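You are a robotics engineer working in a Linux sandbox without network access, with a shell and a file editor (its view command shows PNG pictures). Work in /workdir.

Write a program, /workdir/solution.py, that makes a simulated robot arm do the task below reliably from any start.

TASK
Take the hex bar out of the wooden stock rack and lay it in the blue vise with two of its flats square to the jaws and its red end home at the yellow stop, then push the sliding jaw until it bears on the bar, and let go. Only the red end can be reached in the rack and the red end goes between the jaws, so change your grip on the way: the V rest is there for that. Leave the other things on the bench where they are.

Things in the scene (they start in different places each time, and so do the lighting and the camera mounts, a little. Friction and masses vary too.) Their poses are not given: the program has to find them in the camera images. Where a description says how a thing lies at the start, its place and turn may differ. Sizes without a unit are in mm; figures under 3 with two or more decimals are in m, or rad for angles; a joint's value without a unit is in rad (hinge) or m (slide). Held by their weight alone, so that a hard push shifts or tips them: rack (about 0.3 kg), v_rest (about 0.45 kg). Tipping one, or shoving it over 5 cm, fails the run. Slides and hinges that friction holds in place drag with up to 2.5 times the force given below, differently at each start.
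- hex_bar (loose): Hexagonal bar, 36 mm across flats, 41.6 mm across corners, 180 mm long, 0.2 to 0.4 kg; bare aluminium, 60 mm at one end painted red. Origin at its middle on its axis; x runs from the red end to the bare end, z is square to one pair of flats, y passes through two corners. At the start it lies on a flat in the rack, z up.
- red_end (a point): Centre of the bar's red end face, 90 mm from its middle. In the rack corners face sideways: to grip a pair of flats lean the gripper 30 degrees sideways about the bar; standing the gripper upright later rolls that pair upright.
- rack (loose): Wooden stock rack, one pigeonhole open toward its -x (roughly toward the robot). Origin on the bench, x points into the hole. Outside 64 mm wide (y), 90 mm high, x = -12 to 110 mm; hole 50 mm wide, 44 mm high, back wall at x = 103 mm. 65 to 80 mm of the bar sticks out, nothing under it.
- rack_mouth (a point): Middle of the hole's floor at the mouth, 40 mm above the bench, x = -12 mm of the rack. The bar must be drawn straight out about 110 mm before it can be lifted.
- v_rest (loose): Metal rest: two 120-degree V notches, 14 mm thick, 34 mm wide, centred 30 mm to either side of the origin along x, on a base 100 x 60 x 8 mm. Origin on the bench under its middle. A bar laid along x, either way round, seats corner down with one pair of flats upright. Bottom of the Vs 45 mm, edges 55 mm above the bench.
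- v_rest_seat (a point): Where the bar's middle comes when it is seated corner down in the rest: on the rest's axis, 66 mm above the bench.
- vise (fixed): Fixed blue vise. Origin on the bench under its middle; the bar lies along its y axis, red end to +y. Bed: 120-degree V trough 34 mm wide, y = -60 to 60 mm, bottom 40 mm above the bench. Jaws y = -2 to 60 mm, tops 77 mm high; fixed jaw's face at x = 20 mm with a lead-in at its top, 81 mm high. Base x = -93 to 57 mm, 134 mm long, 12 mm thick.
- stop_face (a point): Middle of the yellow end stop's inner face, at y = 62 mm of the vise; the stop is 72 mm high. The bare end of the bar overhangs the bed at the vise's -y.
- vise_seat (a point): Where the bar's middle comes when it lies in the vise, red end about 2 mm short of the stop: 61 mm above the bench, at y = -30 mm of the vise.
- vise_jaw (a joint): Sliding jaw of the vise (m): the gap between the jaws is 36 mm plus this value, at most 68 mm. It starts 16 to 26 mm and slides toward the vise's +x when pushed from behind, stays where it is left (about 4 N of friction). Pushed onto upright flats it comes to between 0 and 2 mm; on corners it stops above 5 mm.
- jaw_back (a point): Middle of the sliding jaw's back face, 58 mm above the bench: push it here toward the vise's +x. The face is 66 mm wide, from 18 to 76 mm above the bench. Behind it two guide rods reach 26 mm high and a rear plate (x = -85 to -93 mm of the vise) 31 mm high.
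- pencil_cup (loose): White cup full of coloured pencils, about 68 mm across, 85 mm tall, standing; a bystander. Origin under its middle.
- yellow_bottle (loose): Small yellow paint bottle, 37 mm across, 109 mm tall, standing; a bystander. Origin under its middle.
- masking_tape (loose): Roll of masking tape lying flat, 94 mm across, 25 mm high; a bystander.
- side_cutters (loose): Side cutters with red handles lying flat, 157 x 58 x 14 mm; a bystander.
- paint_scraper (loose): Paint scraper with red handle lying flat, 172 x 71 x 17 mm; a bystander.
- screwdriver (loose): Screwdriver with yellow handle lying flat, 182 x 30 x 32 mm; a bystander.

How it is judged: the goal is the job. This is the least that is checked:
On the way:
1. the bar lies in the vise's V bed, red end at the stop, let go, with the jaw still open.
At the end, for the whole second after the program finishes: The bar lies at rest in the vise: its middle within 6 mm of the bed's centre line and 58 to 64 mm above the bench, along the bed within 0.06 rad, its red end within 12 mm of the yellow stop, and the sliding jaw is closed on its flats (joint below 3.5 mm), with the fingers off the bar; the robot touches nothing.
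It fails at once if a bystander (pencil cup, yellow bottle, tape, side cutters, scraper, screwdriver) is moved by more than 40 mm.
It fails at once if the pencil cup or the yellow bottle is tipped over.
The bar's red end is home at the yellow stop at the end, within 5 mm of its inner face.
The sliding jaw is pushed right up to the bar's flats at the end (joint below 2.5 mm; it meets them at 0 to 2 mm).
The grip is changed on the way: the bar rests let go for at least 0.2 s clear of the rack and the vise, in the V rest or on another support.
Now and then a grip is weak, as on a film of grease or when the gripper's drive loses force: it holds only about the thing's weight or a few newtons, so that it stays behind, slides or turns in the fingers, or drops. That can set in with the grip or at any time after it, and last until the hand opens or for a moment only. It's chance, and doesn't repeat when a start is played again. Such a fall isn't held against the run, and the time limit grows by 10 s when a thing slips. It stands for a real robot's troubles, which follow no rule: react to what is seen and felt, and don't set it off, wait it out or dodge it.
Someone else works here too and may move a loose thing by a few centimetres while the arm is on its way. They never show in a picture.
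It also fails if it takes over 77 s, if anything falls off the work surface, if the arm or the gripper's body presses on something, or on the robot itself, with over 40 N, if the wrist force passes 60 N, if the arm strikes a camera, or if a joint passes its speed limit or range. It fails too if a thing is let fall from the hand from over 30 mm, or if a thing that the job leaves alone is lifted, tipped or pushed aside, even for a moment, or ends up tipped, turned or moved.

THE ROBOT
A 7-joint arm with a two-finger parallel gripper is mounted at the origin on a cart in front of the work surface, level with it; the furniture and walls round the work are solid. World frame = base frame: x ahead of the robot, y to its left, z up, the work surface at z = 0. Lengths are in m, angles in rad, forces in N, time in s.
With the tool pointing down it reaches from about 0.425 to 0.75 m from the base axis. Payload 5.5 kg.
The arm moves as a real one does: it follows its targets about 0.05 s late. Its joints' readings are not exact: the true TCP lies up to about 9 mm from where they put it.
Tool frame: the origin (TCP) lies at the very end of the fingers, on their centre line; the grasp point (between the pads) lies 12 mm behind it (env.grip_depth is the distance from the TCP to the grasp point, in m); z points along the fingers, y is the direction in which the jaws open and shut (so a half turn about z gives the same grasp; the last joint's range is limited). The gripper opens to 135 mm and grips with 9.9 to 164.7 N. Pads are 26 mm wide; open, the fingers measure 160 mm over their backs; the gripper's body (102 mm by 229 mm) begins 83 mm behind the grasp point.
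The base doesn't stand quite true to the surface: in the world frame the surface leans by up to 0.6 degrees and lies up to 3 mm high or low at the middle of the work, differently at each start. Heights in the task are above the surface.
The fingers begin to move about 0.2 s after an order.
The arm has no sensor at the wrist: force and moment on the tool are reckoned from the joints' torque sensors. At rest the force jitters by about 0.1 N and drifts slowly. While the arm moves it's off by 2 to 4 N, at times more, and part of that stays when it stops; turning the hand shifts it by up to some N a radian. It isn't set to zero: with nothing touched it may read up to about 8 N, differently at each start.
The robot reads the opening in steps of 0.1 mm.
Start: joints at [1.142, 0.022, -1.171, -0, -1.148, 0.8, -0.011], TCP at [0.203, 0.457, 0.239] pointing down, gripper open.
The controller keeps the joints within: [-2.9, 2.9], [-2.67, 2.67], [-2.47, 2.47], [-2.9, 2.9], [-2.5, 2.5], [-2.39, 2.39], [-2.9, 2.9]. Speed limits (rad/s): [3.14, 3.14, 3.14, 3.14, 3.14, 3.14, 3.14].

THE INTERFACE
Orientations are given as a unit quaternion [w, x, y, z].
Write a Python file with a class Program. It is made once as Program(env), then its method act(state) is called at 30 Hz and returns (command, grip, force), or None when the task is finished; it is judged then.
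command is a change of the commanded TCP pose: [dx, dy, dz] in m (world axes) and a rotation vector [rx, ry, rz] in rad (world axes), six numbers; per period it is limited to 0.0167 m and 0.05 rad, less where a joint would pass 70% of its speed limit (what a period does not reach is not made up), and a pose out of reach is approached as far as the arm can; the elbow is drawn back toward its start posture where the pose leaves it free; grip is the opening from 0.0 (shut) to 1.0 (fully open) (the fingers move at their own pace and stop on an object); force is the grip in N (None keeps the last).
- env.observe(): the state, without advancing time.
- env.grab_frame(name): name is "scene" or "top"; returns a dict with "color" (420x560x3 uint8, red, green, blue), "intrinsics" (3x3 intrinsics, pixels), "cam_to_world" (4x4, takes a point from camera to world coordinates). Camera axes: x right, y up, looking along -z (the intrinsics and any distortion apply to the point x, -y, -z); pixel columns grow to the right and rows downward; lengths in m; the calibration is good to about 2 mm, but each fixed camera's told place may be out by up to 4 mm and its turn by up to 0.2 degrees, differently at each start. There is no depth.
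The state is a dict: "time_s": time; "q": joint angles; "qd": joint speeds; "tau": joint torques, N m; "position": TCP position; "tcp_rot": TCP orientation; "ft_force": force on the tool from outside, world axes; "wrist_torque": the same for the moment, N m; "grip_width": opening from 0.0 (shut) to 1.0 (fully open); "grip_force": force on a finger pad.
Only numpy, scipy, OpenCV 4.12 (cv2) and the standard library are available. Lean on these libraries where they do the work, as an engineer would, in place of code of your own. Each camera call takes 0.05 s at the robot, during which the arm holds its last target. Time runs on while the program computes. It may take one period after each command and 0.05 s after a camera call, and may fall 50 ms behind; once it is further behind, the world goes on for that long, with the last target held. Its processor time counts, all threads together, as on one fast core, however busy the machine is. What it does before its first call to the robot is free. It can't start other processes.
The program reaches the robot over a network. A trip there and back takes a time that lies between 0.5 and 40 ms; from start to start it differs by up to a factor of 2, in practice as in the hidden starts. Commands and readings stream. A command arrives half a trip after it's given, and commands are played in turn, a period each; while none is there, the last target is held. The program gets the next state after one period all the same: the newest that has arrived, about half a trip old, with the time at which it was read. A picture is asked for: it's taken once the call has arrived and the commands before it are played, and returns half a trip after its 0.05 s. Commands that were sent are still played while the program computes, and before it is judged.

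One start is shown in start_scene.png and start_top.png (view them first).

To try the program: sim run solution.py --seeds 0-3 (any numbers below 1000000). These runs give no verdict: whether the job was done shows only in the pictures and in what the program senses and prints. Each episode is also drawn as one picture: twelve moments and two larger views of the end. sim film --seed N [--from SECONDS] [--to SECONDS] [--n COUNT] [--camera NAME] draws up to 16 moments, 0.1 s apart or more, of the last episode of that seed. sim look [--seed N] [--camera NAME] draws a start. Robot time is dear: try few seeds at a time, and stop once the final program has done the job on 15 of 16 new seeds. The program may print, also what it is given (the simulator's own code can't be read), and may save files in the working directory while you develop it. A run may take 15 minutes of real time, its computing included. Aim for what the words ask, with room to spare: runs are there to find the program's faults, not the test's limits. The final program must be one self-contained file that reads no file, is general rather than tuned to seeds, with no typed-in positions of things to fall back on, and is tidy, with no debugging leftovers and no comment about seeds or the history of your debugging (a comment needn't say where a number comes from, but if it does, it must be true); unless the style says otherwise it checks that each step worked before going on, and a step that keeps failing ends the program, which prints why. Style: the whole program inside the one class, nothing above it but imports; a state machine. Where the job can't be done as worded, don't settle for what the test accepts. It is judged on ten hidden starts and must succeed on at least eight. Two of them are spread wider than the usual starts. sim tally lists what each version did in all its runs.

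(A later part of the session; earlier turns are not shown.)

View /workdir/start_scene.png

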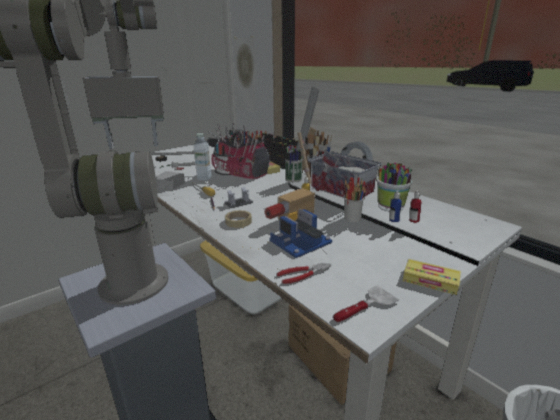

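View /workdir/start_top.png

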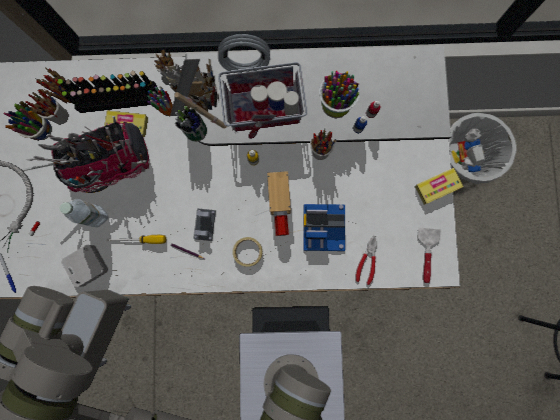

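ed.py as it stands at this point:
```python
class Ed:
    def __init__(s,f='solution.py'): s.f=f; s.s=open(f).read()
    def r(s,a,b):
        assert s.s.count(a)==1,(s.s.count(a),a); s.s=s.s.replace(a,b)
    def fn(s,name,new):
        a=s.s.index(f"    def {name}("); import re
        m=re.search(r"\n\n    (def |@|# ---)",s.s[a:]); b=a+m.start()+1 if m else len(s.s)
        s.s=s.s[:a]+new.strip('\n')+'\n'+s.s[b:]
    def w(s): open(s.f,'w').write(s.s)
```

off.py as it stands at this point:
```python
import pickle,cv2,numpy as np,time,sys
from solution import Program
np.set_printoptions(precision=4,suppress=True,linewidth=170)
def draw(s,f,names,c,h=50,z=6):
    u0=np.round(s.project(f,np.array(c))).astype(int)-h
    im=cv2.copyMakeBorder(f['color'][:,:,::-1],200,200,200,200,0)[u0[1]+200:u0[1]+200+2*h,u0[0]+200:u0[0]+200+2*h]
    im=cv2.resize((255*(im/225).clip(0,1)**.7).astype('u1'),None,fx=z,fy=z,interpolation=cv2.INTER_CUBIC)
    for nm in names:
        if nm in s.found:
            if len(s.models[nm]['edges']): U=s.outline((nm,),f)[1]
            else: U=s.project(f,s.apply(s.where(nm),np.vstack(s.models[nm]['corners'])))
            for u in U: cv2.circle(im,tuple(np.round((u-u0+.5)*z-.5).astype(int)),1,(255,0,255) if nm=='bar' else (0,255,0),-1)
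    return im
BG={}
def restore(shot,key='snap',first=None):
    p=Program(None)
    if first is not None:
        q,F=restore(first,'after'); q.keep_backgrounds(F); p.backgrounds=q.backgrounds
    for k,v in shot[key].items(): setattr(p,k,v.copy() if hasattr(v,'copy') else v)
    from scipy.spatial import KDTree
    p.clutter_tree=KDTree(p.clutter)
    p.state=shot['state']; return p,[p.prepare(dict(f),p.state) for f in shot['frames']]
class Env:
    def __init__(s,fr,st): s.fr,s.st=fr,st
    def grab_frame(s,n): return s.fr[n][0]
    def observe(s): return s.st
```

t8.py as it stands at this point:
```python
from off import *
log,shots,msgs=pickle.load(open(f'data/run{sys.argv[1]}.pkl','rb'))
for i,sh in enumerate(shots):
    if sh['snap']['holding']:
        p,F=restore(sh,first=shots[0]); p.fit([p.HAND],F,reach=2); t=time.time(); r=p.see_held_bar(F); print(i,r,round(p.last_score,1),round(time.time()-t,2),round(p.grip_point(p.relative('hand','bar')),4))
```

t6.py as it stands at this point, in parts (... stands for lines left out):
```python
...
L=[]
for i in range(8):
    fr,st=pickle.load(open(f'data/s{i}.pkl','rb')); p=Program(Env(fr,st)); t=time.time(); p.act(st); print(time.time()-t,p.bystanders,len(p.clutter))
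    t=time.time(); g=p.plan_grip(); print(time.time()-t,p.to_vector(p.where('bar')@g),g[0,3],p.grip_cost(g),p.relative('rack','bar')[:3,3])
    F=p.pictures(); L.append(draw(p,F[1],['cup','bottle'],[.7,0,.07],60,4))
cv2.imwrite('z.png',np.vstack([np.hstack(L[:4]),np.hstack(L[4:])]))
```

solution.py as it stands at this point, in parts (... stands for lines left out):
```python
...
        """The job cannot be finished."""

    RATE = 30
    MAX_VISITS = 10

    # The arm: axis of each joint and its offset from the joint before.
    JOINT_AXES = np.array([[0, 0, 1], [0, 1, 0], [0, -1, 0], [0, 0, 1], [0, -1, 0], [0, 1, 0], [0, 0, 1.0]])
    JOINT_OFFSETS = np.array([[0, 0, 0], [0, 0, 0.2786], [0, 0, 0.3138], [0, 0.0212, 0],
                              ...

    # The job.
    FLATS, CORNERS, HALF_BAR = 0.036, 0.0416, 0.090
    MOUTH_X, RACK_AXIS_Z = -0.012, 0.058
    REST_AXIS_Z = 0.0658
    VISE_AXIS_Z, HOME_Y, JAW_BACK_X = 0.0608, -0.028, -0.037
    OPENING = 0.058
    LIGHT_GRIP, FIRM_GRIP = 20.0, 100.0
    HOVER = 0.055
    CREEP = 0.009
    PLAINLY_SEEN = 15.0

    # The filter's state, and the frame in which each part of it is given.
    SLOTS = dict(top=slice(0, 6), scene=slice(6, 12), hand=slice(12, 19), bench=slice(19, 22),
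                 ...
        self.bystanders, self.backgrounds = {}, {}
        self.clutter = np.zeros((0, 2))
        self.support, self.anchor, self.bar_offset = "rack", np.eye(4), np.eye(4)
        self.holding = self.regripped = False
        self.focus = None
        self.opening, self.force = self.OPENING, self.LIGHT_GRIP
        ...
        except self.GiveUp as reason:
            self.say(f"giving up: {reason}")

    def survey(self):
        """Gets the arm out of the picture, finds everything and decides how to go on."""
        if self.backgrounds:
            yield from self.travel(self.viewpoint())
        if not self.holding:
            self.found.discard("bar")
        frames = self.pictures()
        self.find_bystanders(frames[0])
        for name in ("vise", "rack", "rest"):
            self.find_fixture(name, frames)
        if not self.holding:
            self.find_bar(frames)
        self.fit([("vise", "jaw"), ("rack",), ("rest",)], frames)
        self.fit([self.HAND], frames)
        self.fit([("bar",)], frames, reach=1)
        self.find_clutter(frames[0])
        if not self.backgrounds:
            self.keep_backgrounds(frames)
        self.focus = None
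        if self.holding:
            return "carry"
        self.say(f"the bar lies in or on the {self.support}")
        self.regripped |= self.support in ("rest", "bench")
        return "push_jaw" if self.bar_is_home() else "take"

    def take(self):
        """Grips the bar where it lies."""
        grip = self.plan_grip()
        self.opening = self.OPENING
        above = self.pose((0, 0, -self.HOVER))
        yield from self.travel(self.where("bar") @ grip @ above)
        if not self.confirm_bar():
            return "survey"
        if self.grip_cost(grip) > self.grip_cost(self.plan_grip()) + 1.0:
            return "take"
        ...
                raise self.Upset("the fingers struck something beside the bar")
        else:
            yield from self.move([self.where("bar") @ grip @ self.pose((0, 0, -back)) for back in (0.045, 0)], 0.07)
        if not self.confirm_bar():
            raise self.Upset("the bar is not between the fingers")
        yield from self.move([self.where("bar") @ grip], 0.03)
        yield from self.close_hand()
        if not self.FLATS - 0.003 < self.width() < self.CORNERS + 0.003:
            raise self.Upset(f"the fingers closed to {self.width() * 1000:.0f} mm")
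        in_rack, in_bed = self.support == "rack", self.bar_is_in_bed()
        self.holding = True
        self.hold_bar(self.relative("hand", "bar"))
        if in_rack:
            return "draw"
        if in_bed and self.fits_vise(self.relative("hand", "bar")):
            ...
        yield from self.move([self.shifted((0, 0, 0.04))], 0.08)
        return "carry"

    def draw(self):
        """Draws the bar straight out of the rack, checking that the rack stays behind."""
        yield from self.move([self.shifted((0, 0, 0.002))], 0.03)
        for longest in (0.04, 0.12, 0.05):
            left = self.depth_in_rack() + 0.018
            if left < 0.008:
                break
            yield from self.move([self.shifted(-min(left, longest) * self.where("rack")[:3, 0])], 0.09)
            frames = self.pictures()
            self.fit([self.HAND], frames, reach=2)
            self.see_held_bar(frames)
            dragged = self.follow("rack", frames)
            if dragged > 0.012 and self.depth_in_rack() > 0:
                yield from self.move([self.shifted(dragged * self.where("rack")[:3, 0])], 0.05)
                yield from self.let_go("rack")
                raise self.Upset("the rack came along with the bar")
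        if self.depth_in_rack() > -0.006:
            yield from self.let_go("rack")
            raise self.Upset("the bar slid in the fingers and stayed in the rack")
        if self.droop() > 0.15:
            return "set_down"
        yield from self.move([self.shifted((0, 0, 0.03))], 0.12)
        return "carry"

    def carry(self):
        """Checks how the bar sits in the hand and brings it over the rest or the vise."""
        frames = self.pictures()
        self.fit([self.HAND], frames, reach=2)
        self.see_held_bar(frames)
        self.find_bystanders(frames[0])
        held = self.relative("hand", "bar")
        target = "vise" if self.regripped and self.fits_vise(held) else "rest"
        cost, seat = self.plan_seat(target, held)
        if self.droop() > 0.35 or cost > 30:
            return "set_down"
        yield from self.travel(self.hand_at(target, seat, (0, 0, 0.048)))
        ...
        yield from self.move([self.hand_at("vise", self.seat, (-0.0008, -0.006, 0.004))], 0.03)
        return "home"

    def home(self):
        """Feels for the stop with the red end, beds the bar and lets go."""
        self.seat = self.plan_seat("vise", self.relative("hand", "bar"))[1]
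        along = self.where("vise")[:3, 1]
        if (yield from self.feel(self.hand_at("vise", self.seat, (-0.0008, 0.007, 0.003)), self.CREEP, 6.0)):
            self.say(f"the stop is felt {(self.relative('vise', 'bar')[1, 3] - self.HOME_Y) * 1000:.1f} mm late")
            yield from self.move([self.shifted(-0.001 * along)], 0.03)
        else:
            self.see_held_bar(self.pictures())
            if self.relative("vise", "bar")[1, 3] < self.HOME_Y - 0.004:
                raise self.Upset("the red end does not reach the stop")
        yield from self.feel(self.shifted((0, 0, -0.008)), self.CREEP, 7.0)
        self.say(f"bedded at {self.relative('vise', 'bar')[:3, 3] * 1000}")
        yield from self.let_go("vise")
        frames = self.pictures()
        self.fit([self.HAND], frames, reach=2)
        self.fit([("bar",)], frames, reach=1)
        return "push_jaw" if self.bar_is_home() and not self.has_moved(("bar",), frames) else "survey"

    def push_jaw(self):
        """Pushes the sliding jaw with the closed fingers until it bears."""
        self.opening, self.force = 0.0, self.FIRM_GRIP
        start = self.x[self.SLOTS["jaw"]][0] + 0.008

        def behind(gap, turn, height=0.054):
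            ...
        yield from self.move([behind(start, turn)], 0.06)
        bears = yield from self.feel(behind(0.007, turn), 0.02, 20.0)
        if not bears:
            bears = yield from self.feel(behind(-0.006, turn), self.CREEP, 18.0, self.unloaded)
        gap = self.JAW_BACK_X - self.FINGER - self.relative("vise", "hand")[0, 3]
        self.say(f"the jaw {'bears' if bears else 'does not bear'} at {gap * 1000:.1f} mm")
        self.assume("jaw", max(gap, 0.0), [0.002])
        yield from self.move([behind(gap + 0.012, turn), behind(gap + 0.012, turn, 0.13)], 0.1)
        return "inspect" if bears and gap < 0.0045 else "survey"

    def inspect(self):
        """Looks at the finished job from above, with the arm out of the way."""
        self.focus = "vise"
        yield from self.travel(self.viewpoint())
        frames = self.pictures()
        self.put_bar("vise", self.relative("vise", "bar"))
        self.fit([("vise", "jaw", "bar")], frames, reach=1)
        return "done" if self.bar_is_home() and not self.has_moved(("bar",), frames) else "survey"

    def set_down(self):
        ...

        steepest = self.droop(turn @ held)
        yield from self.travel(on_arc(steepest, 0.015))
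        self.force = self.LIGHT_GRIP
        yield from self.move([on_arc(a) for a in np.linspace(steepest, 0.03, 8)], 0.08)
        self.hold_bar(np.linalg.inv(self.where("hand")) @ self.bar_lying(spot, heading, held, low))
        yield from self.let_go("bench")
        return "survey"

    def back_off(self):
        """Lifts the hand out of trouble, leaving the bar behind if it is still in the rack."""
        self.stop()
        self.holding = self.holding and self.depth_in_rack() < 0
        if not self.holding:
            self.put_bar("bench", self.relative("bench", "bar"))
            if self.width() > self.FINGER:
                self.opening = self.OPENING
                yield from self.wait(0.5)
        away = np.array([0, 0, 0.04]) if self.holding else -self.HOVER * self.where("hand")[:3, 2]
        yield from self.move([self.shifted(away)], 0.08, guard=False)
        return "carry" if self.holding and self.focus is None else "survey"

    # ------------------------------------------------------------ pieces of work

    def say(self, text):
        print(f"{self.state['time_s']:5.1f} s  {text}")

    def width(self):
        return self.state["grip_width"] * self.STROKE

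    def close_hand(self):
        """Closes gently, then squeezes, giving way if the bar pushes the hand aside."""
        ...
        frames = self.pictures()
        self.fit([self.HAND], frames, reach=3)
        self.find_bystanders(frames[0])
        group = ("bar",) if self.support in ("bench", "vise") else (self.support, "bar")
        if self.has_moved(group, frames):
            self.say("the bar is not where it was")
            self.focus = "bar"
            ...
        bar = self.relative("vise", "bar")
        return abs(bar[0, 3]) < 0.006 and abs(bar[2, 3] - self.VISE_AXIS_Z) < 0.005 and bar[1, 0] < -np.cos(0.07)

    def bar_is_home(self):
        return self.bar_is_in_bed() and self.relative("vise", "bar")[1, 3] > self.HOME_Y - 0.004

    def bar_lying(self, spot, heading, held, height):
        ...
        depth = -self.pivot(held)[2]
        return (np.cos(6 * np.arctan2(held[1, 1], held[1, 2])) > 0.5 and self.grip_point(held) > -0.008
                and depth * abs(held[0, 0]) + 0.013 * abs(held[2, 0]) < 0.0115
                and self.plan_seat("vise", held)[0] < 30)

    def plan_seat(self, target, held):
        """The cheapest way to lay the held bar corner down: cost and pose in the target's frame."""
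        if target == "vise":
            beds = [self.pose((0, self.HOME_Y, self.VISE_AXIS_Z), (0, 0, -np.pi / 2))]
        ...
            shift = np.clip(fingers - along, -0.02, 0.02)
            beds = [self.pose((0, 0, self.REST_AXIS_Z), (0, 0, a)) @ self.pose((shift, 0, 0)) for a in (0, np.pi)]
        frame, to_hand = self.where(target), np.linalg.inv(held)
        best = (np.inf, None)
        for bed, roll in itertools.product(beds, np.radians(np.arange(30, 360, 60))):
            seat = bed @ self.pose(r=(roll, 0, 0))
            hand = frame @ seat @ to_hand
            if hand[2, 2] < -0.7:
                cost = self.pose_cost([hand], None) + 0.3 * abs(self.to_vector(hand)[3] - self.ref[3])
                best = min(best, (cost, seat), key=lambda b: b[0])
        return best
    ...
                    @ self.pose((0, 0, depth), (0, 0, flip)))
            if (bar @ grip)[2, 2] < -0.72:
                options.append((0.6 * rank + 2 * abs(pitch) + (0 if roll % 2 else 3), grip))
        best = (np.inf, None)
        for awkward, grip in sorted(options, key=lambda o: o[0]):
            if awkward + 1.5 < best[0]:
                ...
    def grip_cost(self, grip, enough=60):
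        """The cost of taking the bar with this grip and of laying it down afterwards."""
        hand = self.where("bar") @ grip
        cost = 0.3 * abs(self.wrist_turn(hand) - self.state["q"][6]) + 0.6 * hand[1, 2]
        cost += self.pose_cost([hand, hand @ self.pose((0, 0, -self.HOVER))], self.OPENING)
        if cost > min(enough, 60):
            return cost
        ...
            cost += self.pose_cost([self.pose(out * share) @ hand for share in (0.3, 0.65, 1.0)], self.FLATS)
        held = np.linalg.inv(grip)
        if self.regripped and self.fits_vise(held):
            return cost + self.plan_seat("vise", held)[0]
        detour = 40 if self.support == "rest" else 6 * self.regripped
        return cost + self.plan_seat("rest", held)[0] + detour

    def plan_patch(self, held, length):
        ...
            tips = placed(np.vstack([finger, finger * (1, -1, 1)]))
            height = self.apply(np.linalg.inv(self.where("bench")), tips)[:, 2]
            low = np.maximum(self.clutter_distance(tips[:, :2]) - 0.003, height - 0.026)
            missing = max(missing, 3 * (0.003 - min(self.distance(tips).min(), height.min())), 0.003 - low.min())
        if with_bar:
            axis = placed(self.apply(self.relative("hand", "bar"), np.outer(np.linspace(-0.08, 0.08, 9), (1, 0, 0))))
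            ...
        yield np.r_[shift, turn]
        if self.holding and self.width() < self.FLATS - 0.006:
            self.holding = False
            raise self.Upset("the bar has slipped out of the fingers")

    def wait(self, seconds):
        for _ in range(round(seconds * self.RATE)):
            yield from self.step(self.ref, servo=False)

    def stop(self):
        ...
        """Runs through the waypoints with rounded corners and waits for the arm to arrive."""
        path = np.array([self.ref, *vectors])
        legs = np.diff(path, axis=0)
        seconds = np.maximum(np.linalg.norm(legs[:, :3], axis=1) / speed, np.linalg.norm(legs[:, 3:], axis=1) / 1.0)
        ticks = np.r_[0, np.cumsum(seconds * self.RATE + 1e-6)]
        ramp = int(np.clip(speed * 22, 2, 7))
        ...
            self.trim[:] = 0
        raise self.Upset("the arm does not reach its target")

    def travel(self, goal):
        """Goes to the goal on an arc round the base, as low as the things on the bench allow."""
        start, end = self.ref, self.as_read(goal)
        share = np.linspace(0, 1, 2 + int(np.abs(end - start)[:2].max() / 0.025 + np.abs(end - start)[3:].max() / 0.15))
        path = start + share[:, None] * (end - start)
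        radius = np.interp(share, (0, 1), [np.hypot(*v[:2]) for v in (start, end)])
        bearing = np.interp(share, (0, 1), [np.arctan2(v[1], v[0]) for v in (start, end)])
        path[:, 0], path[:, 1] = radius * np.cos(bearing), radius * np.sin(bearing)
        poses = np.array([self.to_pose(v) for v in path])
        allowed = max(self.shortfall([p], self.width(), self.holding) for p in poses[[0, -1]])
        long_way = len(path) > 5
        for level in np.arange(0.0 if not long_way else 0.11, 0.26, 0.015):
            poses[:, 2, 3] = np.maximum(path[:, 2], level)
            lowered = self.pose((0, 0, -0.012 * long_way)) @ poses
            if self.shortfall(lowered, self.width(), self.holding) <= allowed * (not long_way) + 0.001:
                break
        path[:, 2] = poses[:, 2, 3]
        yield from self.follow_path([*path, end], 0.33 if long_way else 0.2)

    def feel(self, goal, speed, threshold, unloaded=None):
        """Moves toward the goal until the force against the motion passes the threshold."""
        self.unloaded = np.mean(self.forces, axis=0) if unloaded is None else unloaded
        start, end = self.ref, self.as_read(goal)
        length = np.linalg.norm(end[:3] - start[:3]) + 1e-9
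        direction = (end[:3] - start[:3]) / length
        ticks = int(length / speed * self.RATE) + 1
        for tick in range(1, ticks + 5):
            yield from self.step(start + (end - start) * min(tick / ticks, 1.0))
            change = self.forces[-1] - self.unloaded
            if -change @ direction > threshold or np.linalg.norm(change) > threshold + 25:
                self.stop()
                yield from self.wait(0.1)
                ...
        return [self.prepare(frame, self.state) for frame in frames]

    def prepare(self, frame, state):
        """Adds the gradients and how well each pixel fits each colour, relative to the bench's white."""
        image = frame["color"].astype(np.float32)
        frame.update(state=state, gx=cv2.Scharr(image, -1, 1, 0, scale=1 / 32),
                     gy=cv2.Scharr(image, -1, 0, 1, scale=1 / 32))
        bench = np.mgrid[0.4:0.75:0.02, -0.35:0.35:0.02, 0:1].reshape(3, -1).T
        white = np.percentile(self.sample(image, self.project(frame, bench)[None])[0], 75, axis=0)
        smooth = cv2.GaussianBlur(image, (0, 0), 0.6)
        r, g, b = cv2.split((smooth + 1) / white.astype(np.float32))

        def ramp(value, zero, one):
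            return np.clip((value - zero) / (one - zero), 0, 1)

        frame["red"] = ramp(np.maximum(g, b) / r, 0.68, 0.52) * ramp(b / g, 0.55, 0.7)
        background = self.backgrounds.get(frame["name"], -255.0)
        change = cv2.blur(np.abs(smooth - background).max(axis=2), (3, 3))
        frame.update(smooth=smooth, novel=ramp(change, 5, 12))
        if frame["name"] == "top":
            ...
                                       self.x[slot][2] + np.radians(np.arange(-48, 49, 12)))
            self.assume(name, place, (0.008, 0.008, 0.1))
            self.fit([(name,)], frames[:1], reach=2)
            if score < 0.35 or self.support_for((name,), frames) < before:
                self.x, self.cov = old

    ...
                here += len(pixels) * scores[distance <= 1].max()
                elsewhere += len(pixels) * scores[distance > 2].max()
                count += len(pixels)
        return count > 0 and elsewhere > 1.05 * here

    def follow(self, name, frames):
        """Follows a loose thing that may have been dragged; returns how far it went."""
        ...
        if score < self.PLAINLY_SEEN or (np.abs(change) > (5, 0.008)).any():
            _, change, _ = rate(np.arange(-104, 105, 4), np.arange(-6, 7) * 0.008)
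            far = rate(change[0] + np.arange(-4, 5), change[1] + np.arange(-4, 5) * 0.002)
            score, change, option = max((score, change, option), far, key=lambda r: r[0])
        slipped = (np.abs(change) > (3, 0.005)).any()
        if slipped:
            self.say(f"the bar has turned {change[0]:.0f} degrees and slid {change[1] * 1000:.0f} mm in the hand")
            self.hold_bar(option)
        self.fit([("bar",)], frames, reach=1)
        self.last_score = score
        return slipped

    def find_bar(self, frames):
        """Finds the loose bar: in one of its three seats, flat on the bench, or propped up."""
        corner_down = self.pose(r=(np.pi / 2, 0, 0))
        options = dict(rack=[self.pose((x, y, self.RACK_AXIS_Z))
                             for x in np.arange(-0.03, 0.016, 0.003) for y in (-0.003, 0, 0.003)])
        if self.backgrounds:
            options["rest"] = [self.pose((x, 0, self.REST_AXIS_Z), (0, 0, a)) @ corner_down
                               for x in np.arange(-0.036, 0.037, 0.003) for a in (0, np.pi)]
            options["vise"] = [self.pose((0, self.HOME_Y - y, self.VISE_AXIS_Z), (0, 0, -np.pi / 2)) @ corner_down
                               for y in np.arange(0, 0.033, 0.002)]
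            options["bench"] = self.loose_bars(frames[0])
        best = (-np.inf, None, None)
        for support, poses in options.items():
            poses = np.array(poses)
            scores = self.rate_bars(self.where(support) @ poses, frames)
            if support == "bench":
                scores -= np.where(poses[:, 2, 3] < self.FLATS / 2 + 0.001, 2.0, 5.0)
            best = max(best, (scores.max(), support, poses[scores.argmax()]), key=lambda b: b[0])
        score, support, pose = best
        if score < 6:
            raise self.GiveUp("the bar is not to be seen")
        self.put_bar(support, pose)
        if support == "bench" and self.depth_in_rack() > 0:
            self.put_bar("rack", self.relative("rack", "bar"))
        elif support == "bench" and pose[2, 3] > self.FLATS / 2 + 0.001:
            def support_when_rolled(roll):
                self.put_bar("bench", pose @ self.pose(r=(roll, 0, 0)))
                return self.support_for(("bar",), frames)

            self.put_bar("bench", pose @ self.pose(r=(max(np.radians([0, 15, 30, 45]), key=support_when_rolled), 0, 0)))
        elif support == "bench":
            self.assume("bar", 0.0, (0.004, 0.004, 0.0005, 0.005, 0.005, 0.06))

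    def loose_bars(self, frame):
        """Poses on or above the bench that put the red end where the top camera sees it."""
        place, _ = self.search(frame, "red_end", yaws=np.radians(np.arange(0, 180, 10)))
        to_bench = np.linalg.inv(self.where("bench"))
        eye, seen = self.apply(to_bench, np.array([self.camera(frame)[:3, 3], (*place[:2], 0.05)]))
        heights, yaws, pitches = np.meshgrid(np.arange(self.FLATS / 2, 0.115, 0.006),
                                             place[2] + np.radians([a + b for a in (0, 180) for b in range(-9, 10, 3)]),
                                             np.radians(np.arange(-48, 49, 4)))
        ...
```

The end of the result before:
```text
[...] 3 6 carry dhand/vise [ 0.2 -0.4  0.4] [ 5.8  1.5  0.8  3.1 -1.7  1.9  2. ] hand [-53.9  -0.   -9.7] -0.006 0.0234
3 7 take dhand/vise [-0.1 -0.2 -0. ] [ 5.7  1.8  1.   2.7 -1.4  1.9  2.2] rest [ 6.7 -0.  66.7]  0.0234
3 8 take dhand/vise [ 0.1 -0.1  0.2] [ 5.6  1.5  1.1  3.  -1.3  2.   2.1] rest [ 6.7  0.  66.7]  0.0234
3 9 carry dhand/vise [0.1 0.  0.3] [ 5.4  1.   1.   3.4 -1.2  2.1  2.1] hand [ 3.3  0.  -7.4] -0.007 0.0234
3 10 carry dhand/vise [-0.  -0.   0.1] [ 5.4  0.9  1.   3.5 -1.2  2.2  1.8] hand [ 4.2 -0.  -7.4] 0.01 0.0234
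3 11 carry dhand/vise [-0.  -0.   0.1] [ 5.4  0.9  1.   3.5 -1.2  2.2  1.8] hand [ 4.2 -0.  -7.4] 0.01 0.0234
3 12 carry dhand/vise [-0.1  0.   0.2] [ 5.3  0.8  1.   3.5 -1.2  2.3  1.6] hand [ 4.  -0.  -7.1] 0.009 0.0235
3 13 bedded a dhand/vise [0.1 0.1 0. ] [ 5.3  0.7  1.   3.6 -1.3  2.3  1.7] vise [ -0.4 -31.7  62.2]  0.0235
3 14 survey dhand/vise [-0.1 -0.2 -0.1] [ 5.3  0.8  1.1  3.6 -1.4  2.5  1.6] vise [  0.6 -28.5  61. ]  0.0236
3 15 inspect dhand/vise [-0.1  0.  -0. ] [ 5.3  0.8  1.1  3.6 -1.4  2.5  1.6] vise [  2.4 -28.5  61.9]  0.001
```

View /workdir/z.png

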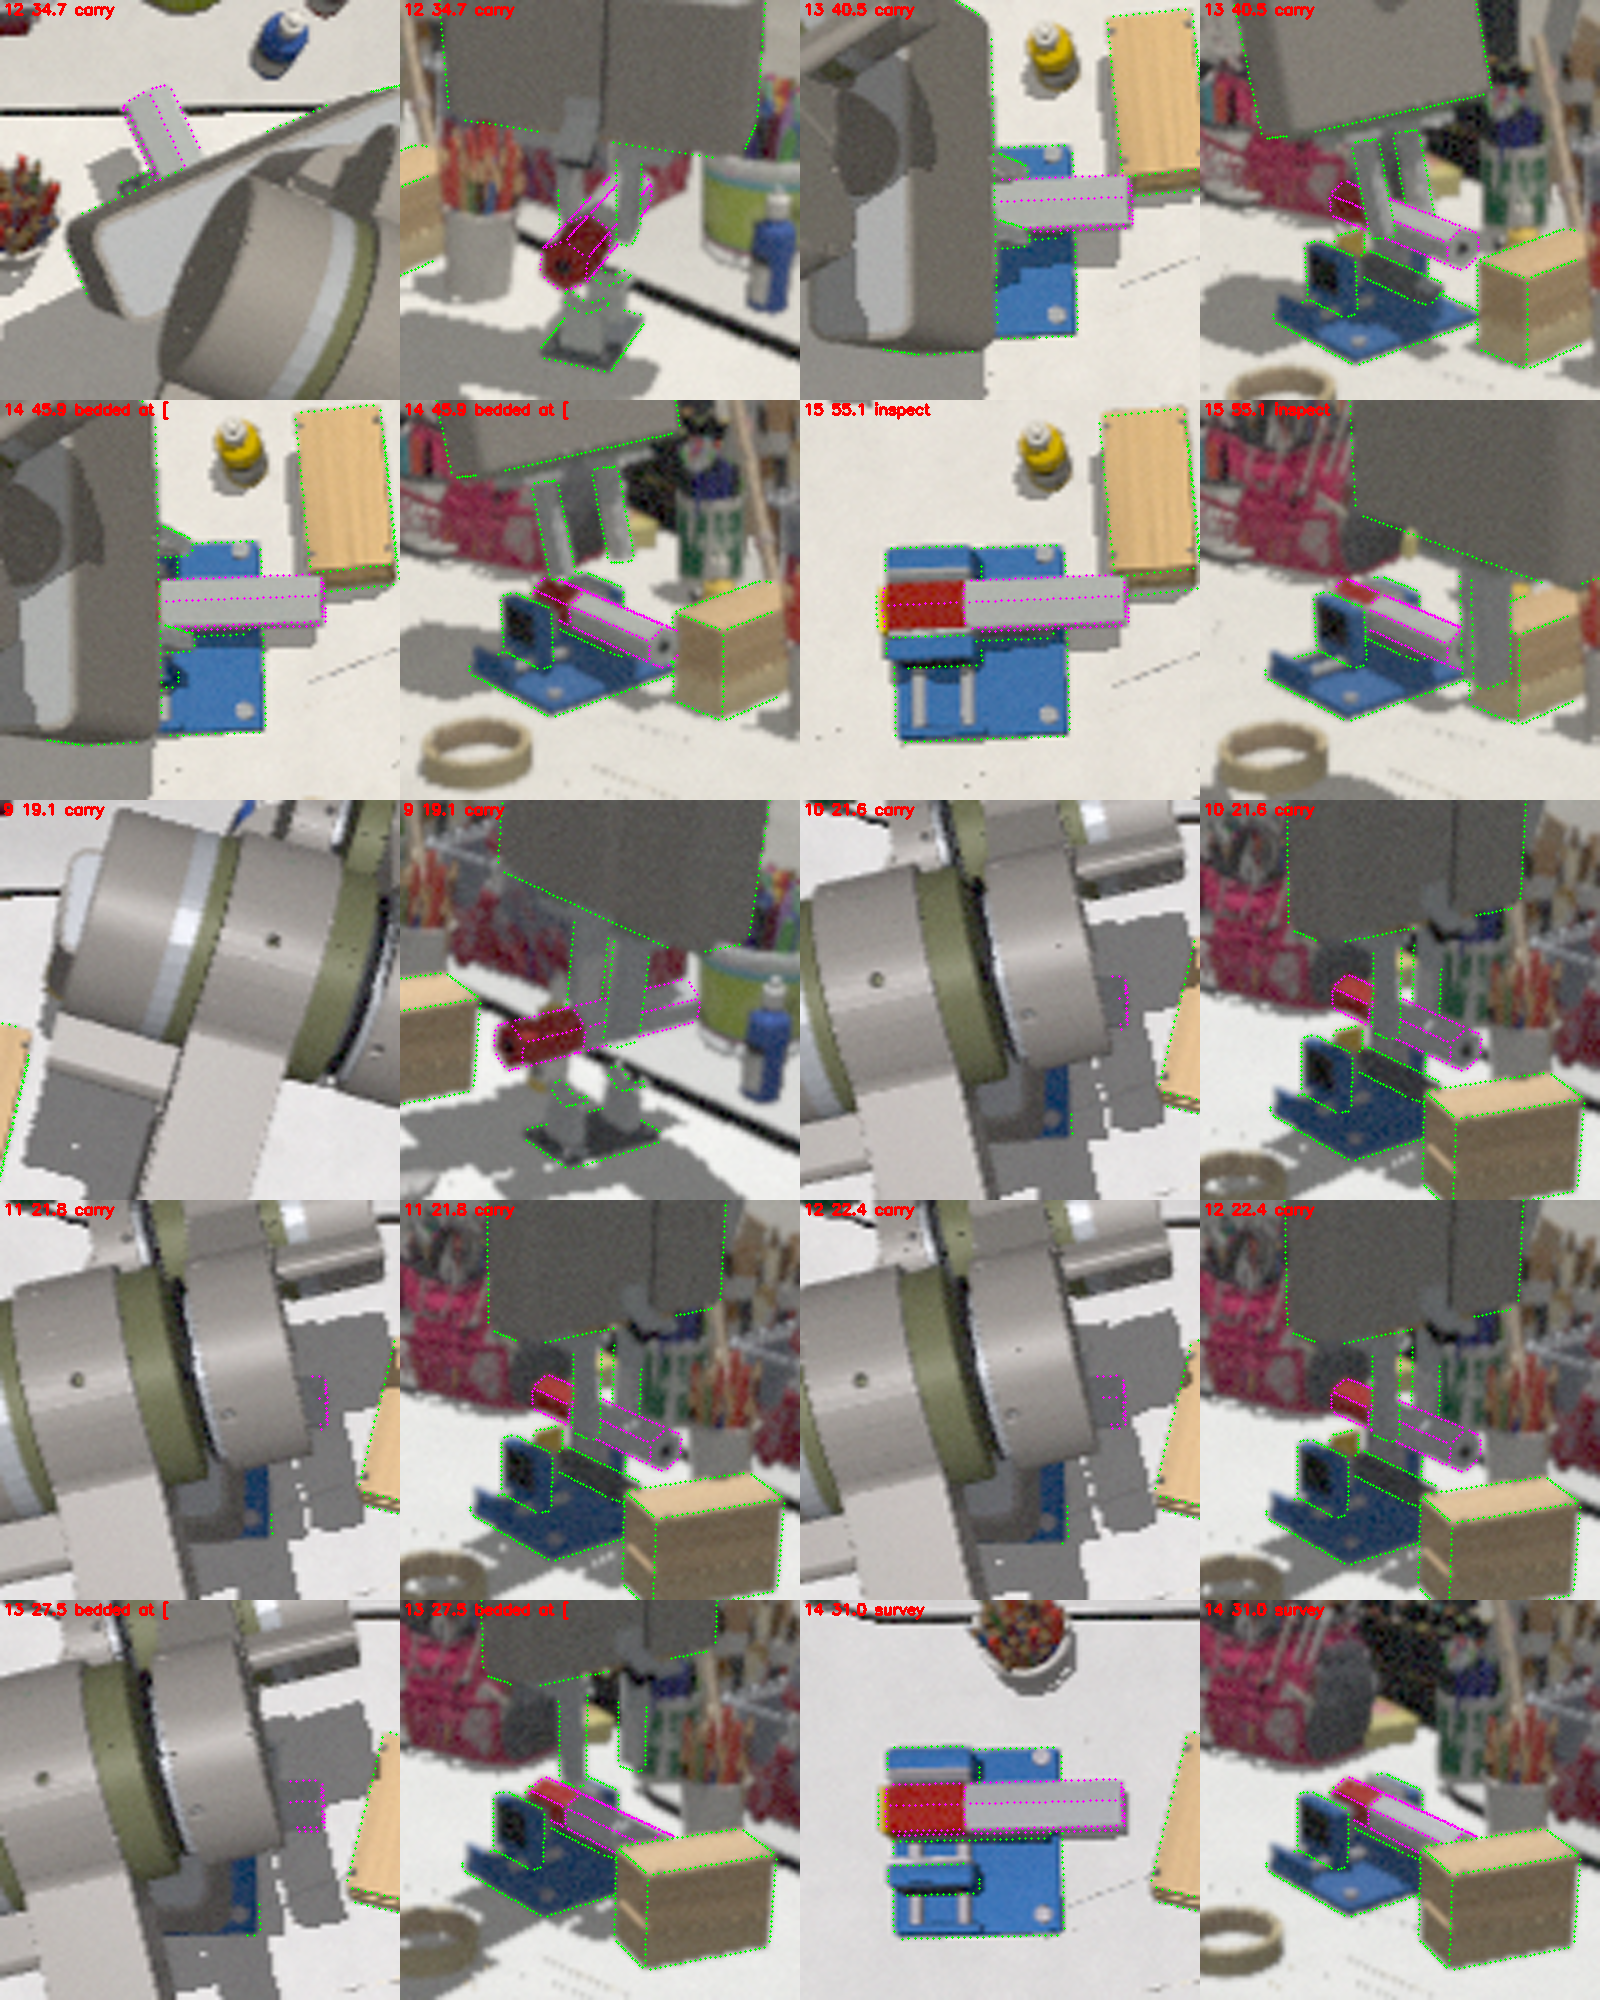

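```bash
cd /workdir; python3 - <<'E'
from ed import Ed
e=Ed()
e.r('''        white = np.percentile(self.sample(image, self.project(frame, bench)[None])[0], 75, axis=0)
        smooth = cv2.GaussianBlur(image, (0, 0), 0.6)
        r, g, b = cv2.split((smooth + 1) / white.astype(np.float32))
''','''        smooth = cv2.GaussianBlur(image, (0, 0), 0.6)
        black = max(np.percentile(smooth[::3, ::3].min(axis=2), 0.3) - 6, 0.0)
        white = np.percentile(self.sample(smooth, self.project(frame, bench)[None])[0], 75, axis=0)
        r, g, b = cv2.split(np.maximum((smooth - np.float32(black)) / (white - black).astype(np.float32), 0.01))
''')
e.r("relative to the bench's white.","between the picture's black and white.")
e.r('''frame["red"] = ramp(np.maximum(g, b) / r, 0.68, 0.52) * ramp(b / g, 0.55, 0.7)''','''frame["red"] = ramp(np.maximum(g, b) / r, 0.72, 0.55) * ramp((g - b) / r, 0.24, 0.14) * ramp(r, 0.05, 0.1)''')
e.r('''cv2.blur(np.abs(smooth - background).max(axis=2), (3, 3))''','''cv2.blur(functools.reduce(np.maximum, cv2.split(np.abs(smooth - background))), (3, 3))''')
e.fn("survey",'''
    def survey(self):
        """Gets the arm out of the picture, finds everything and decides how to go on."""
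        if self.backgrounds:
            yield from self.travel(self.viewpoint())
        whole_bench, self.focus = self.focus is None, None
        if not self.holding:
            self.found.discard("bar")
        frames = self.pictures()
        self.find_bystanders(frames[0])
        for name in ("vise", "rack", "rest"):
            self.find_fixture(name, frames)
        self.fit([("vise", "jaw"), ("rack",), ("rest",)], frames)
        self.fit([self.HAND], frames)
        if self.holding:
            return "carry"
        if not self.find_bar(frames):
            if whole_bench:
                raise self.GiveUp("the bar is not to be seen")
            return "survey"
        self.find_clutter(frames[0])
        if not self.backgrounds:
            self.keep_backgrounds(frames)
        self.say(f"the bar is found at the {self.support}")
        self.regripped |= self.support == "rest"
        return "push_jaw" if self.bar_is_home() else "take"
''')
e.r('''        yield from self.close_hand()
        if not self.FLATS''','''        yield from self.close_hand()
        if self.grip_is_weak():
            self.say("the grip is weak: gripping anew")
            yield from self.open_hand()
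            yield from self.close_hand()
        if not self.FLATS''')
e.r('''        self.holding = True
        self.hold_bar(self.relative("hand", "bar"))
''','''        self.holding, self.firm = True, not self.grip_is_weak()
        self.hold_bar(self.relative("hand", "bar"))
''')
e.r('''        if not self.confirm_bar():
            raise self.Upset("the bar is not between the fingers")''','''        if not self.confirm_bar():
            raise self.Upset("the bar is not between the fingers")''')
e.fn("draw",'''
    def draw(self):
        """Draws the bar straight out of the rack, checking that it comes and that the rack stays."""
        bar = self.relative("rack", "bar")
        level = self.pose((bar[0, 3], 0, self.RACK_AXIS_Z + 0.0025),
                          (np.round(np.arctan2(bar[2, 1], bar[2, 2]) / (np.pi / 6)) * np.pi / 6, 0, 0))
        hand, outward = self.hand_at("rack", level, (0, 0, 0)), -self.where("rack")[:3, 0]
        yield from self.move([hand], 0.03)
        for longest in (0.035, 0.12, 0.05):
            left = self.depth_in_rack() + 0.018
            if left < 0.008:
                break
            hand = self.pose(min(left, longest) * outward) @ hand
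            yield from self.move([hand], 0.09)
            frames = self.pictures()
            self.fit([self.HAND], frames, reach=2)
            self.see_held_bar(frames)
            dragged = self.follow("rack", frames)
            if dragged > 0.012 and self.depth_in_rack() > self.SAFE_DEPTH:
                raise self.Upset("the rack comes along with the bar")
        if self.depth_in_rack() > -0.006:
            raise self.Upset("the bar slides in the fingers and stays in the rack")
        if self.droop() > 0.15:
            return "set_down"
        yield from self.move([self.shifted((0, 0, 0.03))], 0.12, settle=False)
        return "carry"
''')
e.r('''        cost, seat = self.plan_seat(target, held)
        if self.droop() > 0.35 or cost > 30:''','''        cost, seat = self.plan_seat(target, held)
        if cost > 30:''')
e.fn("home",'''
    def home(self):
        """Feels for the stop with the red end, beds the bar and lets go."""
        self.seat = self.plan_seat("vise", self.relative("hand", "bar"))[1]
        beyond = self.hand_at("vise", self.seat, (-0.0008, 0.007, 0.003))
        felt = yield from self.feel(beyond, self.CREEP, 6.0)
        if felt and self.short_of_stop() > 0.002:
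            felt = yield from self.feel(beyond, self.CREEP, 9.0, self.unloaded)
        if not felt:
            self.see_held_bar(self.pictures())
        short = self.short_of_stop()
        if short > 0.005:
            raise self.Upset("the red end does not reach the stop")
        self.say(f"the stop is felt {felt} {short * 1000:.1f} mm early")
        yield from self.move([self.hand_at("vise", self.seat, (-0.0008, -short - 0.001, 0.003))], 0.03)
        yield from self.feel(self.hand_at("vise", self.seat, (-0.0008, -short - 0.001, -0.005)), self.CREEP, 7.0)
        self.say(f"bedded at {(self.relative('vise', 'bar')[:3, 3] * 1000).round(1)}")
        yield from self.let_go("vise")
        self.put_bar("vise", self.pose((0, -0.001, 0)) @ self.seat)
        frames = self.pictures()
        self.focus = "vise"
        return "survey" if self.bar_has_moved(frames) else "push_jaw"
''')
e.r("self.CREEP, 18.0, self.unloaded)","self.CREEP, 22.0, self.unloaded)")
e.r('''        return "inspect" if bears and gap < 0.0045 else "survey"
''','''        self.focus = "vise"
        if not bears or gap > 0.005:
            return "survey"
        return "inspect" if self.state["time_s"] < self.LAST_LOOK else "done"
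''')
e.r('''        self.focus = "vise"
        yield from self.travel(self.viewpoint())
''','''        yield from self.travel(self.viewpoint())
''')
e.r('''        return "done" if self.bar_is_home() and not self.has_moved(("bar",), frames) else "survey"''','''        self.say(f"final {(self.relative('vise', 'bar')[:3, 3] * 1000).round(1)} jaw {self.x[25]*1000:.1f}")
        return "done" if self.bar_is_home() and not self.bar_has_moved(frames) else "survey"''')
e.r("    MAX_VISITS = 10\n","    MAX_VISITS = 10\n    LAST_LOOK = 72.0\n")
e.r("    MOUTH_X, RACK_AXIS_Z = -0.012, 0.058\n","    MOUTH_X, RACK_AXIS_Z, RACK_HEADROOM = -0.012, 0.058, 0.008\n    SAFE_DEPTH = 0.065\n")
e.r("self.holding = self.regripped = False","self.holding = self.firm = self.regripped = False")
e.r('''        yield from self.let_go("bench")
        return "survey"''','''        yield from self.let_go("bench")
        self.focus = "bar"
        return "survey"''')
e.r('''        self.force = self.LIGHT_GRIP
        yield from self.move([on_arc''','''        self.force, self.firm = self.LIGHT_GRIP, False
        yield from self.move([on_arc''')
e.fn("back_off",'''
    def back_off(self):
        """Gets the hand out of trouble. A bar that is still well inside the rack is left there."""
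        self.stop()
        depth = self.depth_in_rack()
        if self.holding and -0.006 < depth < self.SAFE_DEPTH:
            yield from self.wait(0.1)
            return "draw"
        if self.holding and depth < 0:
            if np.linalg.norm(self.forces[-1]) > 12 or self.focus:
                yield from self.move([self.shifted((0, 0, 0.04))], 0.08, guard=False)
            return "survey" if self.focus else "carry"
        self.holding = False
        self.put_bar("bench", self.relative("bench", "bar"))
        if self.where("bar")[2, 3] < 0.11:
            self.focus = "bar"
        if self.width() > self.FINGER or self.opening > 0:
            yield from self.open_hand()
        yield from self.move([self.where("hand") @ self.pose((0, 0, -self.HOVER))], 0.12, guard=False, settle=False)
        return "survey"
''')
e.fn("let_go",'''
    def open_hand(self):
        self.opening = self.OPENING
        for _ in range(self.RATE):
            yield from self.step(self.ref, servo=False)
            if self.width() > self.OPENING - 0.004:
                return
        raise self.GiveUp("the hand does not open")

    def grip_is_weak(self):
        return self.state["grip_force"] < 0.4 * self.FIRM_GRIP

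    def let_go(self, support):
        """Opens the hand and withdraws it along the fingers."""
        self.put_bar(support, self.relative(support, "bar"))
        self.holding = False
        yield from self.open_hand()
        yield from self.move([self.where("hand") @ self.pose((0, 0, -self.HOVER))], 0.12, settle=False)
''')
e.r('''        group = ("bar",) if self.support in ("bench", "vise") else (self.support, "bar")
        if self.has_moved(group, frames):''','''        group = ("bar",) if self.support in ("bench", "vise") else (self.support, "bar")
        if self.bar_has_moved(frames) or self.support == "rack" and self.has_moved(group, frames):''')
e.r('''    def bar_is_home(self):
        return self.bar_is_in_bed() and self.relative("vise", "bar")[1, 3] > self.HOME_Y - 0.004''','''    def short_of_stop(self):
        return self.HOME_Y - self.relative("vise", "bar")[1, 3]

    def bar_is_home(self):
        return self.bar_is_in_bed() and self.short_of_stop() < 0.004''')
e.r('''    def plan_seat(self, target, held):
''','''    def plan_seat(self, target, held, yaw=None):
''')
e.r('''        best = (np.inf, None)
        for bed, roll''','''        yaw = self.ref[3] if yaw is None else yaw
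        best = (np.inf, None)
        for bed, roll''')
e.r("cost = self.pose_cost([hand], None) + 0.3 * abs(self.to_vector(hand)[3] - self.ref[3])","cost = self.pose_cost([hand], None) + 0.3 * abs(self.to_vector(hand)[3] - yaw)")
e.r('''        cost = 0.3 * abs(self.wrist_turn(hand) - self.state["q"][6]) + 0.6 * hand[1, 2]
''','''        yaw = self.to_vector(hand)[3]
        # Leaning away from the scene camera leaves it a view of the fingers.
        cost = 0.3 * abs(yaw - self.ref[3]) + 0.6 * hand[1, 2]
''')
e.r('''self.plan_seat("vise", held)[0]
        detour''','''self.plan_seat("vise", held, yaw)[0]
        detour''')
e.r('''self.plan_seat("rest", held)[0] + detour''','''self.plan_seat("rest", held, yaw)[0] + detour''')
e.r("min(self.distance(tips).min(), height.min()))","min(self.distance(tips).min(), height.min() - 0.003))")
e.r('''            raise self.Upset("the bar has slipped out of the fingers")
''','''            raise self.Upset("the bar has slipped out of the fingers")
        if self.holding and self.firm and self.grip_is_weak():
            self.firm = False
            raise self.Upset("the grip has gone weak")
''')
e.r("np.linalg.norm(legs[:, 3:], axis=1) / 1.0)","np.linalg.norm(legs[:, 3:], axis=1) / 1.25)")
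e.fn("travel",'''
    def travel(self, goal):
        """Goes to the goal on an arc round the base, low and round tall things rather than over them."""
        start, end = self.ref, self.as_read(goal)
        extent = np.abs(end - start)
        share = np.linspace(0, 1, 2 + int(extent[:2].max() / 0.025 + extent[3:].max() / 0.15))
        radii = [np.hypot(*v[:2]) for v in (start, end)]
        bearing = np.interp(share, (0, 1), [np.arctan2(v[1], v[0]) for v in (start, end)])
        long_way = len(share) > 5
        allowed = 0.001
        if not long_way:
            allowed += self.shortfall([self.to_pose(start), self.to_pose(end)], self.width(), self.holding)
        routes = []
        for outermost in (np.inf, 0.54, 0.47) if long_way and self.holding else (np.inf,):
            path = start + share[:, None] * (end - start)
            radius = np.minimum(np.interp(share, (0, 1), radii), outermost)
            path[:, 0], path[:, 1] = radius * np.cos(bearing), radius * np.sin(bearing)
            path = np.vstack([np.linspace(start, path[0], int((radii[0] - radius[0]) / 0.025), endpoint=False), path,
                              np.linspace(end, path[-1], int((radii[1] - radius[-1]) / 0.025), endpoint=False)[::-1]])
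            poses = np.array([self.to_pose(v) for v in path])
            for level in np.arange(0.11 if long_way else 0.0, 0.28, 0.015):
                poses[:, 2, 3] = np.maximum(path[:, 2], level) - 0.012 * long_way
                if self.shortfall(poses, self.width(), self.holding) <= allowed:
                    break
            path[:, 2] = np.maximum(path[:, 2], level)
            routes.append((level + 0.15 * np.linalg.norm(np.diff(path[:, :2], axis=0), axis=1).sum(), path))
            if level < 0.16:
                break
        yield from self.follow_path([*min(routes, key=lambda r: r[0])[1], end], 0.33 if long_way else 0.2)
''')
e.r('''            if score < 0.35 or self.support_for((name,), frames) < before:''','''            if score < 0.35 or self.support_for((name,), frames) < before + 4:''')
e.r('''        return count > 0 and elsewhere > 1.05 * here
''','''        self.margin = (here / (count + 1e-9), elsewhere / (count + 1e-9), count)
        return count > 0 and elsewhere > 1.05 * here

    def bar_has_moved(self, frames):
        """Whether the pictures speak against the bar still lying where it was."""
        shifts = np.mgrid[-9:10, -9:10].reshape(2, -1).T * 0.005
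        poses = np.tile(self.where("bar"), (len(shifts), 1, 1))
        poses[:, :2, 3] += shifts
        scores, near = self.rate_bars(poses, frames), np.abs(shifts).max(axis=1) < 0.007
        self.margin = (scores[near].max(), scores[~near].max())
        return scores[near].max() < -2 or scores[~near].max() > max(scores[near].max() + 3, self.SEEN)
''')
e.r("    PLAINLY_SEEN = 15.0\n","    SEEN, PLAINLY_SEEN = 6.0, 15.0\n")
e.r('''            score, change, option = max((score, change, option), far, key=lambda r: r[0])
        slipped = (np.abs(change) > (3, 0.005)).any()
        if slipped:
            self.say(f"the bar has turned {change[0]:.0f} degrees and slid {change[1] * 1000:.0f} mm in the hand")
            self.hold_bar(option)
        self.fit([("bar",)], frames, reach=1)
        self.last_score = score
        return slipped
''','''            score, change, option = max((score, change, option), far, key=lambda r: r[0])
        if score > self.SEEN and (np.abs(change) > (3, 0.005)).any():
            self.hold_bar(option)
        self.fit([("bar",)], frames, reach=1)
        now = self.relative("hand", "bar")
        turn, slide = np.degrees(np.arccos(min(now[:3, 0] @ held[:3, 0], 1.0))), abs(self.grip_point(now) - along)
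        self.last_score = score
        if turn > 4 or slide > 0.006:
            self.say(f"the bar has turned {turn:.0f} degrees and slid {slide * 1000:.0f} mm in the hand")
            return True
        return False
''')
e.fn("find_bar",'''
    def find_bar(self, frames):
        """Looks for the loose bar in its three seats and anywhere else; false if it is not seen."""
        def in_rack(x, y):
            sag = self.RACK_HEADROOM / (x + self.HALF_BAR - self.MOUTH_X) if x < self.MOUTH_X else 0.0
            return (self.pose((self.MOUTH_X, y, self.RACK_AXIS_Z), (0, -sag, 0))
                    @ self.pose((x - self.MOUTH_X, 0, 0)))

        corner_down = self.pose(r=(np.pi / 2, 0, 0))
        options = dict(rack=[in_rack(x, y) for x in np.arange(-0.078, 0.016, 0.003) for y in (-0.003, 0, 0.003)])
        if self.backgrounds:
            options["rest"] = [self.pose((x, 0, self.REST_AXIS_Z), (0, 0, a)) @ corner_down
                               for x in np.arange(-0.036, 0.037, 0.003) for a in (0, np.pi)]
            options["vise"] = [self.pose((0, self.HOME_Y - y, self.VISE_AXIS_Z), (0, 0, -np.pi / 2)) @ corner_down
                               for y in np.arange(0, 0.033, 0.002)]
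            options["bench"] = self.loose_bars(frames[0])
        best = (-np.inf, None, None)
        for support, poses in options.items():
            scores = self.rate_bars(self.where(support) @ poses, frames) - 4.0 * (support == "bench")
            best = max(best, (scores.max(), support, poses[scores.argmax()]), key=lambda b: b[0])
        self.last_score = best[0]
        score, support, pose = best
        if score < self.PLAINLY_SEEN:
            return False
        if support != "bench":
            self.put_bar(support, pose)
        elif pose[2, 3] < 0.028 and self.droop(pose) < 0.09:
            self.put_bar("bench", self.pose((*pose[:2, 3], self.FLATS / 2), (0, 0, np.arctan2(pose[1, 0], pose[0, 0]))))
            self.assume("bar", 0.0, (0.004, 0.004, 0.0015, 0.02, 0.02, 0.06))
        else:
            def support_when_rolled(roll):
                self.put_bar("bench", pose @ self.pose(r=(roll, 0, 0)))
                self.fit([("bar",)], frames, reach=1)
                return self.support_for(("bar",), frames), self.relative("bench", "bar")

            self.put_bar("bench", max(map(support_when_rolled, np.radians([0, 20, 40])), key=lambda r: r[0])[1])
        self.fit([("bar",)], frames, reach=1)
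        return True
''')
e.w()
E
cat > t8.py <<'E'
from off import *
import io,contextlib
for r in sys.argv[1:]:
  log,shots,msgs=pickle.load(open(f'data/run{r}.pkl','rb')); o=[]
  for i,sh in enumerate(shots):
    p,F=restore(sh,first=shots[0] if i else None); p.say=lambda t:o.append('<'+t+'>')
    if sh['snap']['holding']:
        p.fit([p.HAND],F,reach=2); a=p.see_held_bar(F); o.append(f'{i}:held {p.last_score:.0f}')
        if sh['msg']=='carry':
            m=p.has_moved(('rest',),F); o.append('rest%s %.2f/%.2f n%d'%(('!' if m else '',)+p.margin))
    elif sh['msg']=='survey':
        p.pictures=lambda:F; p.travel=lambda g:iter(()); p.viewpoint=lambda:0; list(p.survey()); o.append(f'{i}:find {p.last_score:.0f}')
    else:
        m=p.bar_has_moved(F); o.append('%d:bar%s %.0f/%.0f'%((i,'!' if m else '')+p.margin))
        if p.support=='rack': m=p.has_moved(('rack','bar'),F); o.append('rack%s %.2f/%.2f n%d'%(('!' if m else '',)+p.margin))
  print(r,' '.join(o),'\n')
E
export OMP_NUM_THREADS=1; python3 t8.py 0 1 2 3; sed -i 's/plan_grip(); print/plan_grip(); print(p.last_score); print/' t6.py; python3 t6.py | grep -v ' s  '
```

```text
0 <the bar is found at the rack> 0:find 51 1:bar 21/15 rack 0.51/0.35 n358 2:bar 11/9 rack 0.50/0.34 n296 3:held 14 4:held 26 5:held 24 rest 0.70/0.49 n143 6:held 13 rest 0.54/0.39 n84 7:bar 11/10 8:bar 16/15 9:held 10 rest 0.55/0.39 n84 <the bar is found at the bench> 10:find 55 11:bar 18/17 <the bar is found at the bench> 12:find 58 13:bar 44/37 <the bar is found at the bench> 14:find 55 15:bar 23/22 16:bar 23/21 17:held 25 rest 0.41/0.39 n84 18:held 58 rest 0.47/0.43 n108 19:bar 11/9 20:bar 14/12 21:held 9 rest 0.55/0.39 n84 <the bar is found at the bench> 22:find 48 23:bar 16/16 24:bar 13/13 25:held 21 rest 0.40/0.36 n107 26:held 56 27:bar 11/9 28:bar 13/10 29:held 9 rest 0.55/0.39 n84 

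1 <the bar is found at the rack> 0:find 60 1:bar 29/25 rack 0.55/0.45 n261 2:bar 20/19 rack 0.55/0.48 n206 3:held 21 4:held 28 5:held 29 rest 0.68/0.47 n184 6:held 31 rest 0.56/0.51 n117 7:bar 28/23 8:bar 27/22 <the bar is found at the rest> 9:find 63 10:bar 30/29 11:bar 28/27 12:held 30 rest 0.49/0.48 n81 13:held 22 rest 0.67/0.48 n185 14:bar 23/18 15:bar 46/35 

2 <the bar is found at the rack> 0:find 56 1:bar 49/41 rack 0.52/0.44 n399 2:bar 33/29 rack 0.53/0.44 n307 3:held 28 4:held 38 5:held 39 rest 0.71/0.47 n175 6:held 20 rest 0.56/0.47 n75 7:bar 32/31 8:bar 30/29 9:held 34 rest 0.60/0.50 n76 10:held 25 rest 0.71/0.47 n176 11:bar 23/20 12:bar 52/48 

3 <the bar is found at the rack> 0:find 61 1:bar 40/31 rack 0.58/0.42 n376 2:bar 27/19 rack 0.56/0.44 n322 3:held 29 4:held 39 5:held 36 rest 0.70/0.51 n183 6:held 18 rest 0.51/0.51 n83 7:bar 32/27 8:bar 31/26 9:held 30 rest 0.49/0.49 n83 10:held 21 rest 0.70/0.52 n183 11:held 21 rest 0.69/0.52 n183 12:held 22 rest 0.69/0.51 n183 13:bar 19/17 <the bar is found at the vise> 14:find 55 15:bar 45/34 

0.45468854904174805 {'cup': array([ 0.7265, -0.1238]), 'bottle': array([0.713 , 0.1296])} 611
50.39747752013957
0.010556459426879883 [ 0.4457 -0.2426  0.0513 -0.0668 -0.5187  0.0389] -0.052 1.6383596140096093 [-0.0011  0.0007  0.058 ]
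0.5352199077606201 {'cup': array([ 0.6548, -0.0213]), 'bottle': array([0.696 , 0.1563])} 635
60.75219560862864
0.1163947582244873 [ 0.5675  0.0656  0.0501  0.0841  0.0238 -0.2441] -0.04977336436670929 2.007949077990035 [0.0074 0.002  0.058 ]
0.5017244815826416 {'cup': array([0.7043, 0.1207]), 'bottle': array([ 0.7373, -0.1122])} 828
56.293611818468
0.013492584228515625 [ 0.5773  0.219   0.0534  0.0802 -0.5119 -0.0424] -0.052 1.7200274983891322 [ 0.005  -0.0016  0.058 ]
0.4264547824859619 {'cup': array([0.713 , 0.1202]), 'bottle': array([ 0.6894, -0.0969])} 809
61.30387013255584
0.015242815017700195 [ 0.4865  0.0014  0.0506 -0.2575 -0.5072  0.13  ] -0.052 1.744878457910983 [0.0053 0.001  0.058 ]
0.47449445724487305 {'cup': array([ 0.7152, -0.1332]), 'bottle': array([0.6797, 0.1443])} 633
56.54383577023413
0.04208827018737793 [ 0.5351  0.3347  0.0523 -0.4765  0.4649 -0.2369] -0.052 2.457427194321572 [0.0076 0.0012 0.058 ]
0.4700019359588623 {'cup': array([0.7027, 0.14  ]), 'bottle': array([ 0.6942, -0.1721])} 801
61.46399766906303
0.03386425971984863 [ 0.4483 -0.16    0.0503  0.0896  0.5266  0.0478] -0.052 2.3153528421878407 [0.0071 0.0006 0.058 ]
0.47083473205566406 {'cup': array([0.6286, 0.2752]), 'bottle': array([ 0.7105, -0.149 ])} 438
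50.46912545924471
0.060975074768066406 [ 0.4278 -0.2067  0.0531  0.163   0.5188  0.0895] -0.052 2.827408573695048 [0.0075 0.0005 0.0581]
0.4525275230407715 {'cup': array([ 0.7032, -0.1444]), 'bottle': array([0.7237, 0.1414])} 628
60.13158221641775
0.034698486328125 [ 0.5184 -0.1936  0.0495 -0.4628 -0.4593  0.231 ] -0.052 2.3935210622365677 [ 0.0031 -0.0001  0.058 ]
```

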